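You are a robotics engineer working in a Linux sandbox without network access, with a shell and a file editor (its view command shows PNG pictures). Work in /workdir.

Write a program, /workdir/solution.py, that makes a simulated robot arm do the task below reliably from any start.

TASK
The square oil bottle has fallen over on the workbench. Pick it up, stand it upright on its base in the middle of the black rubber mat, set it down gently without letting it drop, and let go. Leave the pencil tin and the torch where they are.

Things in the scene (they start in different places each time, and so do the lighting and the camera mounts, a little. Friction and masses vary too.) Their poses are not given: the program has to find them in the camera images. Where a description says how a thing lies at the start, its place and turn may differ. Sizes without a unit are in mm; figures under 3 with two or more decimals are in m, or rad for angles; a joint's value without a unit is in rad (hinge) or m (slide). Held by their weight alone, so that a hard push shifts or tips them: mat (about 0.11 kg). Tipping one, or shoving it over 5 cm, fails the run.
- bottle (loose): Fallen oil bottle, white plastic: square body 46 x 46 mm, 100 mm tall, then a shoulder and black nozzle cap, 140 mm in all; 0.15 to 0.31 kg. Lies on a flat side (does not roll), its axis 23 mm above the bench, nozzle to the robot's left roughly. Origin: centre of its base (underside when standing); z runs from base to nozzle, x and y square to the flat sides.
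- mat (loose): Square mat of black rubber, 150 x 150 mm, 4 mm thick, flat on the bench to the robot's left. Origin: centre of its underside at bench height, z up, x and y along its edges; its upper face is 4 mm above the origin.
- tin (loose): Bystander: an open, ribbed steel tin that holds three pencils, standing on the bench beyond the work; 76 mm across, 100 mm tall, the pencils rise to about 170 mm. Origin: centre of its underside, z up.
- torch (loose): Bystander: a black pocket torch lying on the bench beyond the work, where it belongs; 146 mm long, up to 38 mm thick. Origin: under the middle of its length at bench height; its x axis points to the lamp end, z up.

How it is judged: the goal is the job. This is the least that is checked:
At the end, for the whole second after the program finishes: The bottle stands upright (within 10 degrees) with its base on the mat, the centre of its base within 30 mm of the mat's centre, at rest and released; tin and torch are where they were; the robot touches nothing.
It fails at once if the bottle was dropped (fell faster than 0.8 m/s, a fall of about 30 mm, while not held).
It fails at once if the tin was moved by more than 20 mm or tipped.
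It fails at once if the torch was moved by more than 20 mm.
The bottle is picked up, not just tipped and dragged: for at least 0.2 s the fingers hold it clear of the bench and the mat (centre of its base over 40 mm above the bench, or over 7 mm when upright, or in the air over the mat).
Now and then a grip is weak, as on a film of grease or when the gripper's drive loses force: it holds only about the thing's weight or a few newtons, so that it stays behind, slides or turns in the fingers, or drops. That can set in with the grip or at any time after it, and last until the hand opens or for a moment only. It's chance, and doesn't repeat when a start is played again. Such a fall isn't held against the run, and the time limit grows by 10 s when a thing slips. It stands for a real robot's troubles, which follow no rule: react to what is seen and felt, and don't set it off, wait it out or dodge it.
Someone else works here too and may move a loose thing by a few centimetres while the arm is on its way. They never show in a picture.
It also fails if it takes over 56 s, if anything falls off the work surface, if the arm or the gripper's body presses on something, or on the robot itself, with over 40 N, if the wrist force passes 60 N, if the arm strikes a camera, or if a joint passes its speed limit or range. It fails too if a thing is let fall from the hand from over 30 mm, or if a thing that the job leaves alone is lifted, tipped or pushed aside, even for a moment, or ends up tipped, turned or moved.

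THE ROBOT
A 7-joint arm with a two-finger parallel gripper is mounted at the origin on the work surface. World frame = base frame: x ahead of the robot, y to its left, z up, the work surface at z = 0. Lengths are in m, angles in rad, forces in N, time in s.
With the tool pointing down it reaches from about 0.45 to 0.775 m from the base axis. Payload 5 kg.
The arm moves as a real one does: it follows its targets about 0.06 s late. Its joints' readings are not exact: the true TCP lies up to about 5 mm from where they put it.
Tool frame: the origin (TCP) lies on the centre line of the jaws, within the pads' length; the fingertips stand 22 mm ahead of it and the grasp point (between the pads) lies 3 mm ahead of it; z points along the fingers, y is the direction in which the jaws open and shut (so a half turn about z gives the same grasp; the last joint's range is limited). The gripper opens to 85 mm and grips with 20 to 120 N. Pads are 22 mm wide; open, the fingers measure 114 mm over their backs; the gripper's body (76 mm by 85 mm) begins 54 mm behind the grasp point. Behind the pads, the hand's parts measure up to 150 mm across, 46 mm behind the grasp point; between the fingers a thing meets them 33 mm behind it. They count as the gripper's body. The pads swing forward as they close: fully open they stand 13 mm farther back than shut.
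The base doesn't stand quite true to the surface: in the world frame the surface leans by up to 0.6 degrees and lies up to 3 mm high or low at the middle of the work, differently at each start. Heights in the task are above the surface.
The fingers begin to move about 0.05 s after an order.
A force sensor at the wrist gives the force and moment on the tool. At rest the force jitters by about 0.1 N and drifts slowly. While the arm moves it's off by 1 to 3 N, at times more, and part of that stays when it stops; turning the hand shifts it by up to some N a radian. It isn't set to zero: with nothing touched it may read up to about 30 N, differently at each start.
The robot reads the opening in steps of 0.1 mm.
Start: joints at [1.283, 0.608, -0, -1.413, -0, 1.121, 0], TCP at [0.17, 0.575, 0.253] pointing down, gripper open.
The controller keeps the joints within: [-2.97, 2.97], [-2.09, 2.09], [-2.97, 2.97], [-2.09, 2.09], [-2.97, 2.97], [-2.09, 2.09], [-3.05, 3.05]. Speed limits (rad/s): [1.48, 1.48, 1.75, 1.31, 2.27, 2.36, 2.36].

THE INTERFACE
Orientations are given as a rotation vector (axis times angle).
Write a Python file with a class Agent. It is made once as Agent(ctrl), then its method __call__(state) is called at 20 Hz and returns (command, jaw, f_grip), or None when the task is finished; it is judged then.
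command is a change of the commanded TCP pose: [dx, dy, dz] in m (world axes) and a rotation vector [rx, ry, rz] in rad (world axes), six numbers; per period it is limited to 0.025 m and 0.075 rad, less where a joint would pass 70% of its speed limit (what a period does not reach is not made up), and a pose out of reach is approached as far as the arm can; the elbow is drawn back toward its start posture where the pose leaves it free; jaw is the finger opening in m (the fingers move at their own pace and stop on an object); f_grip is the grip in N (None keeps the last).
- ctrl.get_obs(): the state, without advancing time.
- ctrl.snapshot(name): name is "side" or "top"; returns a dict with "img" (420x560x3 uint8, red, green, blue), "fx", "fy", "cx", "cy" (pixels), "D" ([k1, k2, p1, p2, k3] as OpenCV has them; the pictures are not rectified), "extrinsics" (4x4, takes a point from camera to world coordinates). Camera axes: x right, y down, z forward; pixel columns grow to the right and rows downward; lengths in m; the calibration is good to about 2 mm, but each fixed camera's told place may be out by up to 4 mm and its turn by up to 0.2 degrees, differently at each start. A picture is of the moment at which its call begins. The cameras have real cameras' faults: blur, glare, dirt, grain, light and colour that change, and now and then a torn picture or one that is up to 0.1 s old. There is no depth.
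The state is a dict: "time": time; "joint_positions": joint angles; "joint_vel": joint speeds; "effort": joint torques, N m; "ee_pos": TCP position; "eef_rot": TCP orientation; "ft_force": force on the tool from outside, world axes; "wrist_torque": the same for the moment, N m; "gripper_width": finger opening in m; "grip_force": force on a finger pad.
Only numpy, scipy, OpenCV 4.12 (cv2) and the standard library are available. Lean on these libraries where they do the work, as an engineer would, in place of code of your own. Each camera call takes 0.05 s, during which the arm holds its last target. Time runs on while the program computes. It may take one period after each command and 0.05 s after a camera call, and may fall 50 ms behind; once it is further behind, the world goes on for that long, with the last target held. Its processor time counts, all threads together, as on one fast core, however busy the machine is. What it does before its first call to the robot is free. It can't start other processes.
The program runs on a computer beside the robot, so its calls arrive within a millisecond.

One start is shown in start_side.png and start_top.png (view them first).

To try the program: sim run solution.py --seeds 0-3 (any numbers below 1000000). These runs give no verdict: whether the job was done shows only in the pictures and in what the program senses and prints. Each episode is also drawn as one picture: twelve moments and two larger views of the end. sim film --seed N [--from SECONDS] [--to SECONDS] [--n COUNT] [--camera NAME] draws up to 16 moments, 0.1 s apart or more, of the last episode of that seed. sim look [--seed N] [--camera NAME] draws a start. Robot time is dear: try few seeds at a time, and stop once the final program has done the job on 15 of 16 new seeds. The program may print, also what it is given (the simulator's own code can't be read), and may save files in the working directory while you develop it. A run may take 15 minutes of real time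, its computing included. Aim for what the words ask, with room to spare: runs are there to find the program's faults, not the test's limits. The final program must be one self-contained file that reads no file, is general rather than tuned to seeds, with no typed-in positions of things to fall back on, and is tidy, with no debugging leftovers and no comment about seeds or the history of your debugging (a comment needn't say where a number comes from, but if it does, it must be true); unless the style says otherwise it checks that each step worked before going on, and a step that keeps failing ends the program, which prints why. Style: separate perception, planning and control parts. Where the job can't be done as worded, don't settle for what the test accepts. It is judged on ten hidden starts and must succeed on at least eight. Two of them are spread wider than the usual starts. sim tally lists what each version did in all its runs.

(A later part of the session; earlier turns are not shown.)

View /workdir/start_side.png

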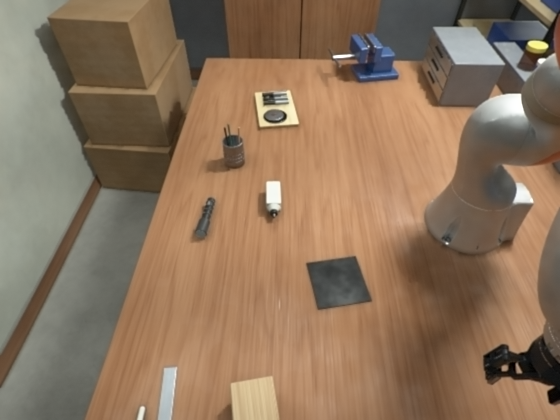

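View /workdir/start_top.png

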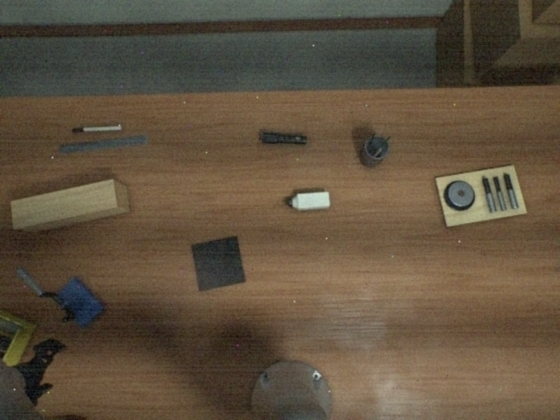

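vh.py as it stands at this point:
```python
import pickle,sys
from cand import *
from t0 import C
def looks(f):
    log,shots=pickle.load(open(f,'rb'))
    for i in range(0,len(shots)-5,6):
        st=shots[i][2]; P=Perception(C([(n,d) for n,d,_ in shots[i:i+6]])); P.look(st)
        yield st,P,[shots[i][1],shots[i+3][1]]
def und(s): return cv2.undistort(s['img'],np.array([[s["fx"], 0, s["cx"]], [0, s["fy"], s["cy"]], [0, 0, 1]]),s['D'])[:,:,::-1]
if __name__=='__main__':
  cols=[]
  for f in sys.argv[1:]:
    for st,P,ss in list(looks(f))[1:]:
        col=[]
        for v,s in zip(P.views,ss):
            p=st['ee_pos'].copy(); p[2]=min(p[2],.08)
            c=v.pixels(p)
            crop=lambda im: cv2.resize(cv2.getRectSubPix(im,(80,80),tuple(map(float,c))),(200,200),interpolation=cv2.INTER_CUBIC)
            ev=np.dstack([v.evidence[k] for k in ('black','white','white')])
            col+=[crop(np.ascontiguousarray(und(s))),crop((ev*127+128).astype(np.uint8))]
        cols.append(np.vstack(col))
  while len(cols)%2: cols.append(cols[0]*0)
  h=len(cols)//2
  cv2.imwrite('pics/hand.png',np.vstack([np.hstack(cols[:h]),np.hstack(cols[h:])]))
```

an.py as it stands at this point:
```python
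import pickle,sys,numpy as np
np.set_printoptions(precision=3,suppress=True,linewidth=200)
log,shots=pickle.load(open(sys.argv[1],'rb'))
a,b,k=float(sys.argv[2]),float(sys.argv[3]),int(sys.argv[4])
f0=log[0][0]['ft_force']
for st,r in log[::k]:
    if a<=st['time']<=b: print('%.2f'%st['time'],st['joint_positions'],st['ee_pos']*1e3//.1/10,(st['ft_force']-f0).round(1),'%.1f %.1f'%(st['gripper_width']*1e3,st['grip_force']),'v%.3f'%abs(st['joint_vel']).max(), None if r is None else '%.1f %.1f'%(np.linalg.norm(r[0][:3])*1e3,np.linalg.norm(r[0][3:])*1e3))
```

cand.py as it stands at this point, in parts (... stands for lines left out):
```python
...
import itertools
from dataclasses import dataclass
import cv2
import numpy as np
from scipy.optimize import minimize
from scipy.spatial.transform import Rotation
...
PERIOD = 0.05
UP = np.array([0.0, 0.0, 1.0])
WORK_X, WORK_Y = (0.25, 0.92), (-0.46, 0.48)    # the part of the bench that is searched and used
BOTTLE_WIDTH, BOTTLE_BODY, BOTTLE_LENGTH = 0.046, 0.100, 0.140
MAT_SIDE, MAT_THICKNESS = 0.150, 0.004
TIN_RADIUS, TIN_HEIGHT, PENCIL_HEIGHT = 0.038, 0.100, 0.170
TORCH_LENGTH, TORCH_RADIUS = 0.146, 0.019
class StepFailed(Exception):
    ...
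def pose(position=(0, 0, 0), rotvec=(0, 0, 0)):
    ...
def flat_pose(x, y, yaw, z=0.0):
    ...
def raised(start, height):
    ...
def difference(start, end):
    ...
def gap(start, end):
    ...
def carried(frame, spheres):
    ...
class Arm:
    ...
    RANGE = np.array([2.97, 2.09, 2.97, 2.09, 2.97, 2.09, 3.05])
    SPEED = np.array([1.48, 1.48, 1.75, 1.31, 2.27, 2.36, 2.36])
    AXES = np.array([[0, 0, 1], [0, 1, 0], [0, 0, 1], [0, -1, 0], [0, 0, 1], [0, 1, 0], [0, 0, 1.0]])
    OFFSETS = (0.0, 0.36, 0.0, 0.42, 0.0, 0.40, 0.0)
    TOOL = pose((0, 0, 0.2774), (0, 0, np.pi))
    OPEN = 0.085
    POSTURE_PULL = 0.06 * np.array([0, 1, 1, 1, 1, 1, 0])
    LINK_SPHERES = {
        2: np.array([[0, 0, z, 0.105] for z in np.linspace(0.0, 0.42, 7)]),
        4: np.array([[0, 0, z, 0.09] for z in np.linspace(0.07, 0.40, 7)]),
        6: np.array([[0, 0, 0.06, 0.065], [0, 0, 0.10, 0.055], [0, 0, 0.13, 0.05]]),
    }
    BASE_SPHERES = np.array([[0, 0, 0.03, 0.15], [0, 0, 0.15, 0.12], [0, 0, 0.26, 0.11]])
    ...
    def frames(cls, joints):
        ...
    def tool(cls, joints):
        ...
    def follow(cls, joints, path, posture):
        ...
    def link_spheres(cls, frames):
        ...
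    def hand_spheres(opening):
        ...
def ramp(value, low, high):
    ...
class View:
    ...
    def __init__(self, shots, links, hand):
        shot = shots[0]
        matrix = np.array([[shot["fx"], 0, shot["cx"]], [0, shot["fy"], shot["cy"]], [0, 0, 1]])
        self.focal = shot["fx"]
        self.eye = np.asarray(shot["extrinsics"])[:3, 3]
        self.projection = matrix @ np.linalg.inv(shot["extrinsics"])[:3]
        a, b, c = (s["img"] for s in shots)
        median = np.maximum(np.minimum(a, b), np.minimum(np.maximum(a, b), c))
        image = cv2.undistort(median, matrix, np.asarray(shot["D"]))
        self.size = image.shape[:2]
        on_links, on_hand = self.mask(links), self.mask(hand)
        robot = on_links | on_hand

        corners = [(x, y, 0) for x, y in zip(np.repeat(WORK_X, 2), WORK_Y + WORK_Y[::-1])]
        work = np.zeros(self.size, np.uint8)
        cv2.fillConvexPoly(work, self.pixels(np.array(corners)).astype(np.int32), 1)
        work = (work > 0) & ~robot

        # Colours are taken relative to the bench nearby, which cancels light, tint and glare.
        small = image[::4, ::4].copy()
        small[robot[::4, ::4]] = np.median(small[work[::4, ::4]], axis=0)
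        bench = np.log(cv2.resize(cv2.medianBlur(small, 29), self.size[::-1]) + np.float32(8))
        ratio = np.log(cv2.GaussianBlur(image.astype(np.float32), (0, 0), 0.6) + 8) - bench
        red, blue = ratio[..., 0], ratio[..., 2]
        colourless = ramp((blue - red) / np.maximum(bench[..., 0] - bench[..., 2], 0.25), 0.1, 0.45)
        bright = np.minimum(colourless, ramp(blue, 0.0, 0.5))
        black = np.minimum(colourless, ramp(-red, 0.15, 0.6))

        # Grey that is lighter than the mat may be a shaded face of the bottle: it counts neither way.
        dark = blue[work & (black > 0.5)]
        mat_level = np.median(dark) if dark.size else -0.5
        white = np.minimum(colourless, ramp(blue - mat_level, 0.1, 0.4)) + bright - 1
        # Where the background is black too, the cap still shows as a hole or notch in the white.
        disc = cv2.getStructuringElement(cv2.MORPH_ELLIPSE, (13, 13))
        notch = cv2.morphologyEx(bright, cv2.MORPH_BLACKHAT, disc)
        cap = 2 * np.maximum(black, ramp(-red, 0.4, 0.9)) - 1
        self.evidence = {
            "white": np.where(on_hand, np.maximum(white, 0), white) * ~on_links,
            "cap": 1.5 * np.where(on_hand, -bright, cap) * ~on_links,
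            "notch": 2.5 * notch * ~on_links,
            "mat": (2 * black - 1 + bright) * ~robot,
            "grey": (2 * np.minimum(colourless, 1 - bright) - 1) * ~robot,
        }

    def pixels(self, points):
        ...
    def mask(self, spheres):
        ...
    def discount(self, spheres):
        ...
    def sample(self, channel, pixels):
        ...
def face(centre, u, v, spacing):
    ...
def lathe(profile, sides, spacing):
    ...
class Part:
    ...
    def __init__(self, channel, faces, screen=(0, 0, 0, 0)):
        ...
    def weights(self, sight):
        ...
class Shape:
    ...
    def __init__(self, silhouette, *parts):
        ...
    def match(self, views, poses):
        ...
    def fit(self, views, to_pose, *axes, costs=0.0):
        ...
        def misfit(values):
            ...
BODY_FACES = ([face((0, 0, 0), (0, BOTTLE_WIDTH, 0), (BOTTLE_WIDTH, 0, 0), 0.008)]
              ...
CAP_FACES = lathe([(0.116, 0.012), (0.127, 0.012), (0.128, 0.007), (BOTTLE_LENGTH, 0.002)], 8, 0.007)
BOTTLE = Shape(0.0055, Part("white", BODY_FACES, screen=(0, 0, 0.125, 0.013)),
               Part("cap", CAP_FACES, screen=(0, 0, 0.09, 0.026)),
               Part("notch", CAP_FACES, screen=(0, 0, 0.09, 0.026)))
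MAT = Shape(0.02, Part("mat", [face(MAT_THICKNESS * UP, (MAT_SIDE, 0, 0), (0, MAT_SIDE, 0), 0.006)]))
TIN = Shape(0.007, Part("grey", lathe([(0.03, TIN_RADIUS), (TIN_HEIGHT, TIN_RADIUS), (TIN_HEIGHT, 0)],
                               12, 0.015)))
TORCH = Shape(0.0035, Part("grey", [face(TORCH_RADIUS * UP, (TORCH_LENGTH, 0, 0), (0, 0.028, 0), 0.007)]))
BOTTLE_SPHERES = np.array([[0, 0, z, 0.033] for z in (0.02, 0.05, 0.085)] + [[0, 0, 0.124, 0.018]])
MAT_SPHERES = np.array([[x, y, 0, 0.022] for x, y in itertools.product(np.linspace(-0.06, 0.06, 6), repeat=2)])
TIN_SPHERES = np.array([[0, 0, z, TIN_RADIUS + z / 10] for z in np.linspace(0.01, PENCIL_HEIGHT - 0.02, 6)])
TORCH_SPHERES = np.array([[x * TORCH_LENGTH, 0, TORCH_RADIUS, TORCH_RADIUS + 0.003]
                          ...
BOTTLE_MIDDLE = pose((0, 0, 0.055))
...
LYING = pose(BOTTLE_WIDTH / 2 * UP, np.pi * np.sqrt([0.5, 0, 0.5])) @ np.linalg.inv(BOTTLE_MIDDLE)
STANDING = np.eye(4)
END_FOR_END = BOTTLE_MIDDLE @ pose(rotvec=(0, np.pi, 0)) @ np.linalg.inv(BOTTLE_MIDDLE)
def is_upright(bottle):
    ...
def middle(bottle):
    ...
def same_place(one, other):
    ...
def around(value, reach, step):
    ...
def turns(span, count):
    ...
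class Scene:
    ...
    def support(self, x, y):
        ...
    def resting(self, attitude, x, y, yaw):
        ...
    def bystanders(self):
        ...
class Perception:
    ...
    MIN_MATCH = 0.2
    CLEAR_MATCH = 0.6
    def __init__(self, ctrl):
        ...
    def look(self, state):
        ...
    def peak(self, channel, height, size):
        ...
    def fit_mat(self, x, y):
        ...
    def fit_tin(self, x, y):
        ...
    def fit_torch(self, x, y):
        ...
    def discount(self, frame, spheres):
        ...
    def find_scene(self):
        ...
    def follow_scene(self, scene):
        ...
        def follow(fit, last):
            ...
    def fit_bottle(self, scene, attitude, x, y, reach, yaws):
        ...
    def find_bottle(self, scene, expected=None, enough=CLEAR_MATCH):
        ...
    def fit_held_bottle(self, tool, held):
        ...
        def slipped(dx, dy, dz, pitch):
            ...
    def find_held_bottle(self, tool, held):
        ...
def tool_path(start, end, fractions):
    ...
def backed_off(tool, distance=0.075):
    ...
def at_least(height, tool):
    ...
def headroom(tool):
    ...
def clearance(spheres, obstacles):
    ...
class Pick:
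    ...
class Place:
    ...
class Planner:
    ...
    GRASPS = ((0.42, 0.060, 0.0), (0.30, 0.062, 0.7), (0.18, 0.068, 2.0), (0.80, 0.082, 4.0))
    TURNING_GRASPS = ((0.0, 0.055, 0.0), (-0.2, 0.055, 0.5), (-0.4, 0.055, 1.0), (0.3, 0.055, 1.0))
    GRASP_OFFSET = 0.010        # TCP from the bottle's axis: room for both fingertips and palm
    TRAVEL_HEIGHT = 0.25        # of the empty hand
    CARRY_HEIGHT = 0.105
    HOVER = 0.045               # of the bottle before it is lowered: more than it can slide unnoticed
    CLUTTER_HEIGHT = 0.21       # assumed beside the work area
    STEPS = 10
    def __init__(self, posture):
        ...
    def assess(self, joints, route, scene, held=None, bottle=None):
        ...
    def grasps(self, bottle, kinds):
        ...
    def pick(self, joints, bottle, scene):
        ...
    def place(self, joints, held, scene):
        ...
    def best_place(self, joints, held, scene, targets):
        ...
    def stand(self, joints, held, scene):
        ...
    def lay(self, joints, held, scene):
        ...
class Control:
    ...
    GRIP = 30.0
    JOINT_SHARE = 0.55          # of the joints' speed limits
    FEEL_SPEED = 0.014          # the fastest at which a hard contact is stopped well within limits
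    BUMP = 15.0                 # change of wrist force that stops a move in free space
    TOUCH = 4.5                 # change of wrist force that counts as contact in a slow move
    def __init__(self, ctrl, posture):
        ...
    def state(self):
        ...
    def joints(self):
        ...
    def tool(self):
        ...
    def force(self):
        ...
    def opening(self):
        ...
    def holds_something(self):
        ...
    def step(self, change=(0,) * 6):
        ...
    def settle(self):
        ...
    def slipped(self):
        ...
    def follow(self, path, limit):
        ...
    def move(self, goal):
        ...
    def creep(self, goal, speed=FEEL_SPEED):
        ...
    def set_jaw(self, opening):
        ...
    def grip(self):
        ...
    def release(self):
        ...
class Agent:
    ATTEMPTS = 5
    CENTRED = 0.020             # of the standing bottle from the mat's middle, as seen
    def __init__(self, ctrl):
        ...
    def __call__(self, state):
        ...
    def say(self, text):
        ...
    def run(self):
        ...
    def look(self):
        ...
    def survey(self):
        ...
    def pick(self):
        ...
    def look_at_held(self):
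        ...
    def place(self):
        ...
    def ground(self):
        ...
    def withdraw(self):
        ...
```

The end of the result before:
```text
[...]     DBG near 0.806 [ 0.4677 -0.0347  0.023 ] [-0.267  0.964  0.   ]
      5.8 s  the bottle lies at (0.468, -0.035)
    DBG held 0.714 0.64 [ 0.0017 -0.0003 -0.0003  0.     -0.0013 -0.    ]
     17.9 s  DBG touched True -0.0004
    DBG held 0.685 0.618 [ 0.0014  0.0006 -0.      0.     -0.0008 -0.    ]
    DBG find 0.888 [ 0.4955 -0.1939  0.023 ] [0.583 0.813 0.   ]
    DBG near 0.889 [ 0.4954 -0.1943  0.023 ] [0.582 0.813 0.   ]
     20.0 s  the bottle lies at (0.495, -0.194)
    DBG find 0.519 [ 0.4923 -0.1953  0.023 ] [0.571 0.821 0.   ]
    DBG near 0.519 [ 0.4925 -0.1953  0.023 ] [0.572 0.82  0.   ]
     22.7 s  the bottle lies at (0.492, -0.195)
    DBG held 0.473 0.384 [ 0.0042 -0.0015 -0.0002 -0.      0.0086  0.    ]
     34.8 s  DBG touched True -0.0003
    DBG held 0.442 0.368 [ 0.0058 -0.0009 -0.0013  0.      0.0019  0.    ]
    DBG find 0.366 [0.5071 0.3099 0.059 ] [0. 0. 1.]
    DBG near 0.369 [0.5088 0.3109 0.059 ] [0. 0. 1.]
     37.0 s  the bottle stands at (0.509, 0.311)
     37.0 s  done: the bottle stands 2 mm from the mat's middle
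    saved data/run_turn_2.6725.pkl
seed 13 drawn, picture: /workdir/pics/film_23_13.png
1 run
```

```bash
cd /workdir; cat > vz.py <<'E'
import sys
from vh import *
import io,contextlib
cols=[]
for arg in sys.argv[1:]:
    f,ts=arg.split(':'); ts=[float(t) for t in ts.split(',')]
    L=list(looks(f)); sc=L[0][1].find_scene()
    for t in ts:
        st,P,ss=min(L,key=lambda l:abs(l[0]['time']-t)); s2=P.follow_scene(sc)
        p=st['ee_pos'] if st['gripper_width']<.06 else middle(P.find_bottle(s2,enough=-9))
        col=[]
        for v,s in zip(P.views,ss):
            c=v.pixels(p)
            crop=lambda im: cv2.resize(cv2.getRectSubPix(im,(70,70),tuple(map(float,c))),(240,240),interpolation=cv2.INTER_CUBIC)
            ev=np.dstack([np.clip((v.evidence['cap']+v.evidence['notch'])/1.5,-1,1),v.evidence['white'],v.evidence['white']])
            col+=[crop(np.ascontiguousarray(und(s))),crop((ev*127+128).astype(np.uint8))]
        cols.append(np.vstack(col))
cv2.imwrite('pics/z.png',np.hstack(cols))
E
python3 vz.py data/run_off_8.6948.pkl:14.5,26.5 data/run_lie_0.1905.pkl:21,27,31.5,41,47 data/run_lie_3.6743.pkl:50.6 >/dev/null; python3 an.py data/run_lie_0.1905.pkl 0 60 1 | cut -c1-6,56- | awk '{print}' > o1; python3 - <<'E'
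import pickle,numpy as np
for f in ('lie_0.1905','turn_2.6725'):
    log,_=pickle.load(open(f'/workdir/data/run_{f}.pkl','rb'))
    F=np.array([s['ft_force'] for s,_ in log]);d=np.linalg.norm(F[2:]-F[:-2],axis=1)
    for i in np.where(d>9)[0]: s=log[i+2][0]; print(f,round(s['time'],2),(F[i+2]-F[i]).round(1),s['ee_pos'].round(4),round(s['gripper_width'],4))
E
```

View /workdir/pics/z.png

```text
lie_0.1905 11.38 [-2.2  3.5 16.4] [ 0.4493 -0.0203  0.0331] 0.0457
lie_0.1905 11.43 [-1.1  2.4  8.9] [ 0.4493 -0.0202  0.0332] 0.0457
lie_0.1905 11.53 [  1.8  -2.3 -11.7] [ 0.4493 -0.0202  0.0333] 0.0457
lie_0.1905 11.58 [  1.3  -2.2 -12.4] [ 0.4492 -0.0202  0.0336] 0.0457
lie_0.1905 20.29 [-6.3 -1.3 16. ] [0.6014 0.1046 0.0359] 0.0457
lie_0.1905 20.39 [  4.1   1.6 -11.6] [0.6013 0.1046 0.0361] 0.0457
lie_0.1905 20.54 [-7.9 -4.8 19.7] [0.6014 0.1046 0.0358] 0.0457
lie_0.1905 20.59 [-9.1 -4.3 17.5] [0.6015 0.1045 0.0358] 0.0457
lie_0.1905 20.64 [  5.9   3.4 -16.2] [0.6014 0.1046 0.0358] 0.0457
lie_0.1905 20.69 [  8.    3.  -16.3] [0.6014 0.1046 0.0358] 0.0457
lie_0.1905 37.05 [-2.8 -2.4 10.6] [0.5942 0.0839 0.0371] 0.0457
lie_0.1905 37.2 [ 4.3  1.4 -9.5] [0.5942 0.0839 0.0372] 0.0457
lie_0.1905 37.25 [  4.8   0.  -11.3] [0.5942 0.0838 0.0376] 0.0455
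lie_0.1905 44.61 [ 0.6 -0.9 11.5] [0.6051 0.1087 0.0761] 0.0455
lie_0.1905 44.66 [-2.7 -4.  13.4] [0.6052 0.1089 0.0761] 0.0455
lie_0.1905 44.76 [ 1.5  3.  -9.1] [0.6051 0.1087 0.0763] 0.0455
turn_2.6725 9.77 [-2.3 -2.4 14.4] [ 0.4663 -0.0346  0.0332] 0.0458
turn_2.6725 9.97 [  0.5   1.8 -11.1] [ 0.4663 -0.0346  0.0336] 0.0458
turn_2.6725 17.4 [-5.2 -2.4 23.8] [ 0.4935 -0.1937  0.0325] 0.0458
turn_2.6725 17.45 [-6.9 -2.  16.9] [ 0.4935 -0.1937  0.0325] 0.0458
turn_2.6725 17.5 [  4.2   2.7 -18.8] [ 0.4935 -0.1937  0.0327] 0.0458
turn_2.6725 17.55 [  4.5   1.6 -13.5] [ 0.4935 -0.1937  0.0327] 0.0458
turn_2.6725 17.7 [-3.3 -1.2 10.2] [ 0.4936 -0.1937  0.0326] 0.0458
turn_2.6725 26.68 [-0.8  1.2  9.4] [ 0.4984 -0.1902  0.0331] 0.0457
turn_2.6725 34.63 [ 0.7 -5.1  9.9] [0.513  0.3016 0.0636] 0.0457
turn_2.6725 34.73 [-1.3  4.1 -8.2] [0.513  0.3016 0.0637] 0.0457
```

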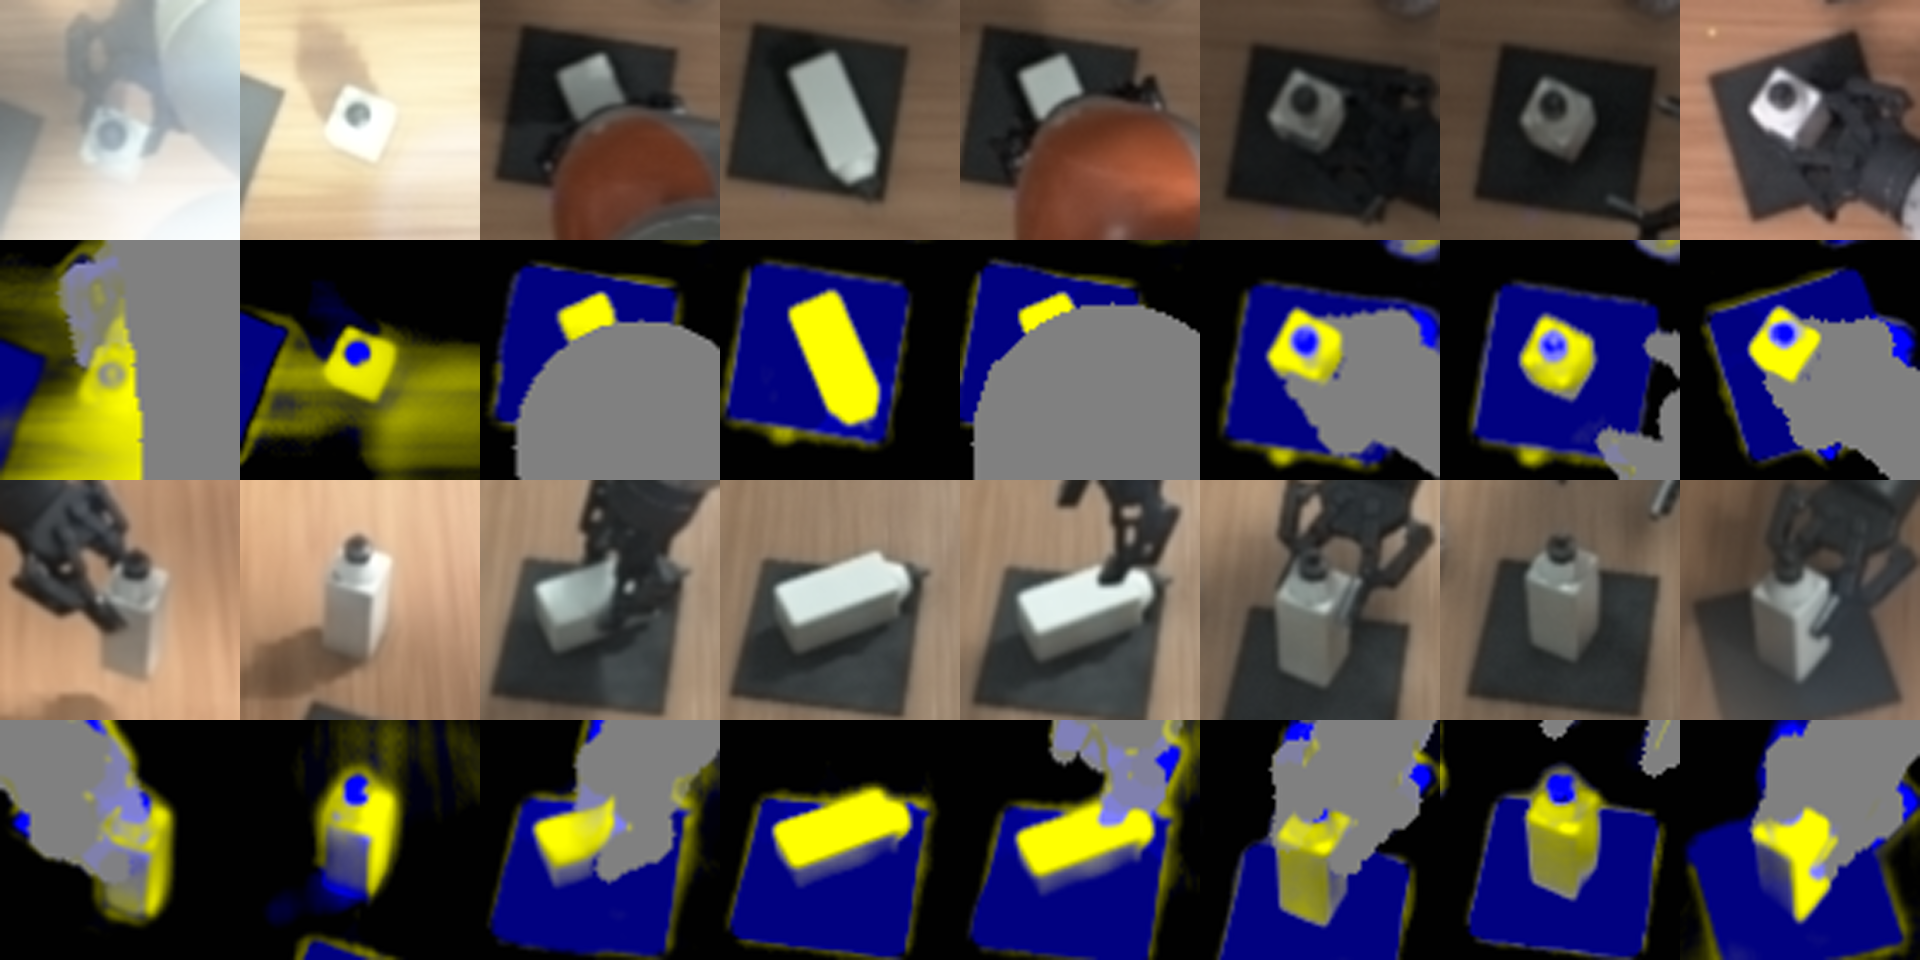

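```bash
cd /workdir; cat > t6.py <<'E'
import sys,glob,io,contextlib
from vh import *
import cand
np.set_printoptions(precision=3,suppress=True,linewidth=200)
from multiprocessing import Pool
def one(f):
    out=[];res={};sc=None;first=True
    for st,P,ss in looks(f):
      with contextlib.redirect_stdout(io.StringIO()):
        sc=P.find_scene() if sc is None else P.follow_scene(sc)
        tool=pose(st['ee_pos'],st['eef_rot'])
        if st['gripper_width']>.06:
            first=True
            b=P.find_bottle(sc,enough=-9) if 'enough' in P.find_bottle.__code__.co_varnames else P.sight_bottle(sc)[0]
            x,y,_=middle(b); h=np.arctan2(b[1,2],b[0,2])
            m=[P.fit_bottle(sc,a,x,y,.03,yy)[1] for a,yy in ((LYING,around(h,.8,.2)),(LYING,around(h+np.pi,.8,.2)),(STANDING,turns(1.57,6)))]
            out.append('%s t=%4.1f %s %s %s'%(f[9:-4],st['time'],np.array(m),middle(b),b[:3,2])); continue
        if tool[2,2]<-.8: continue
        g,h,_=Planner(None).grasps(LYING,Planner.GRASPS); held=h[np.argmax([(tool@x)[2,2] for x in h])]
        if (tool@held)[2,2]<.999: continue
        B=tool@held
        for name,(dx,dz,p) in dict(none=(0,0,0),p3=(0,0,.3),m3=(0,0,-.3),up=(0,.025,0),mix=(.01,.02,.25),flip=(0,0,np.pi)).items():
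            wrong=held@BOTTLE_MIDDLE@pose((dx,0,dz),(0,p,0))@np.linalg.inv(BOTTLE_MIDDLE)
            seen=P.find_held_bottle(tool,wrong)
            d=difference(B@BOTTLE_MIDDLE,tool@seen@BOTTLE_MIDDLE)
            res.setdefault(name,[]).append((np.hypot(*d[:2])*1e3,abs(d[2])*1e3,np.degrees(np.linalg.norm(d[3:])),BOTTLE.match(P.views,(tool@seen)[None])[0]))
    return out,res
if __name__=='__main__':
    R=Pool(4).map(one,sorted(glob.glob('data/run_[abdlot]*')))
    if len(sys.argv)>1:
        for o,_ in R: print('\n'.join(o))
    for k in R[1][1]:
        v=np.array(sum([r.get(k,[]) for _,r in R],[])); print('%5s'%k,len(v),'med',np.median(v,0),'p90',np.percentile(v,90,axis=0),'max',v.max(0),'minmatch %.2f'%v[:,3].min(),'flipped',(v[:,2]>90).sum())
E
export OMP_NUM_THREADS=1; python3 t6.py
for w in "1.3 0.7 0.1 0.4" "1.5 0.5 0.1 0.5" "1.3 0.7 0.05 0.3"; do set -- $w; cat parts/*.py | sed "s/white = np.minimum(colourless, ramp(blue - mat_level, 0.1, 0.4)) + bright - 1/white = $1*np.minimum(colourless, ramp(blue - mat_level, $3, $4)) + $2*bright - 1/" > cand.py; echo $w; python3 t6.py; done
```

```text
1.3 0.7 0.1 0.4
 none 30 med [2.948 3.766 0.873 0.506] p90 [6.776 6.434 3.236 0.584] max [10.502 10.178  6.912  0.657] minmatch 0.26 flipped 0
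   p3 30 med [3.31  5.158 1.699 0.506] p90 [10.45  17.181  7.49   0.584] max [11.994 21.609 17.231  0.658] minmatch 0.29 flipped 0
   m3 30 med [4.028 3.358 2.597 0.5  ] p90 [11.416  6.544 13.6    0.586] max [19.05   7.688 17.204  0.658] minmatch 0.26 flipped 0
   up 30 med [2.878 6.661 0.788 0.501] p90 [ 6.465 11.686  2.703  0.582] max [10.944 18.494  6.874  0.657] minmatch 0.26 flipped 0
  mix 30 med [4.135 8.979 3.322 0.504] p90 [ 8.798 21.475  7.928  0.584] max [11.299 50.044 20.118  0.635] minmatch 0.29 flipped 0
 flip 30 med [2.451 4.569 2.696 0.502] p90 [  7.659   8.541 179.964   0.584] max [ 10.502  10.509 179.991   0.657] minmatch 0.29 flipped 9
1.5 0.5 0.1 0.5
 none 30 med [3.003 3.851 1.06  0.522] p90 [6.136 6.935 3.265 0.609] max [10.654  9.978  6.812  0.672] minmatch 0.27 flipped 0
   p3 30 med [3.099 5.985 1.749 0.523] p90 [10.769 13.389  7.471  0.609] max [12.818 24.528 17.246  0.671] minmatch 0.29 flipped 0
   m3 30 med [3.849 3.972 2.592 0.521] p90 [8.097 5.957 5.368 0.609] max [13.965  7.366 13.899  0.67 ] minmatch 0.27 flipped 0
   up 30 med [2.778 6.576 0.893 0.522] p90 [ 6.385 14.089  3.253  0.605] max [10.718 23.833  3.81   0.671] minmatch 0.27 flipped 0
  mix 30 med [4.66  8.466 3.661 0.52 ] p90 [ 9.542 19.463  8.039  0.608] max [11.812 51.028 15.509  0.652] minmatch 0.29 flipped 0
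 flip 30 med [2.371 4.623 2.246 0.521] p90 [  7.845   8.914 179.559   0.609] max [ 10.654   9.978 179.955   0.672] minmatch 0.29 flipped 8
1.3 0.7 0.05 0.3
 none 30 med [3.129 3.394 0.879 0.52 ] p90 [7.382 7.156 3.213 0.594] max [ 10.286   9.922 174.828   0.664] minmatch 0.32 flipped 1
   p3 30 med [4.028 4.637 2.663 0.52 ] p90 [10.428 12.518 10.206  0.593] max [ 11.837  21.809 162.74    0.665] minmatch 0.31 flipped 2
   m3 30 med [3.8   3.543 2.616 0.52 ] p90 [10.314  7.21   4.966  0.593] max [18.769  8.691 17.13   0.665] minmatch 0.28 flipped 0
   up 30 med [3.116 6.717 0.584 0.52 ] p90 [ 7.112 11.192  3.191  0.593] max [ 11.195  17.229 174.922   0.664] minmatch 0.33 flipped 1
  mix 30 med [3.847 9.005 2.55  0.517] p90 [11.22  17.28   7.593  0.595] max [11.609 27.987 17.433  0.639] minmatch 0.31 flipped 0
 flip 30 med [3.075 4.029 2.196 0.513] p90 [  9.495   7.446 179.947   0.594] max [ 10.286   9.922 179.994   0.664] minmatch 0.32 flipped 9
multiprocessing.pool.RemoteTraceback: 
"""
Traceback (most recent call last):
  File "/workdir/t6.py", line 24, in one
    seen=P.find_held_bottle(tool,wrong)
  File "/workdir/cand.py", line 460, in find_held_bottle
    raise StepFailed("the bottle is not to be seen in the hand")
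cand.StepFailed: the bottle is not to be seen in the hand
"""

The above exception was the direct cause of the following exception:

Traceback (most recent call last):
  File "/workdir/t6.py", line 29, in <module>
    R=Pool(4).map(one,sorted(glob.glob('data/run_[abdlot]*')))
cand.StepFailed: the bottle is not to be seen in the hand
```

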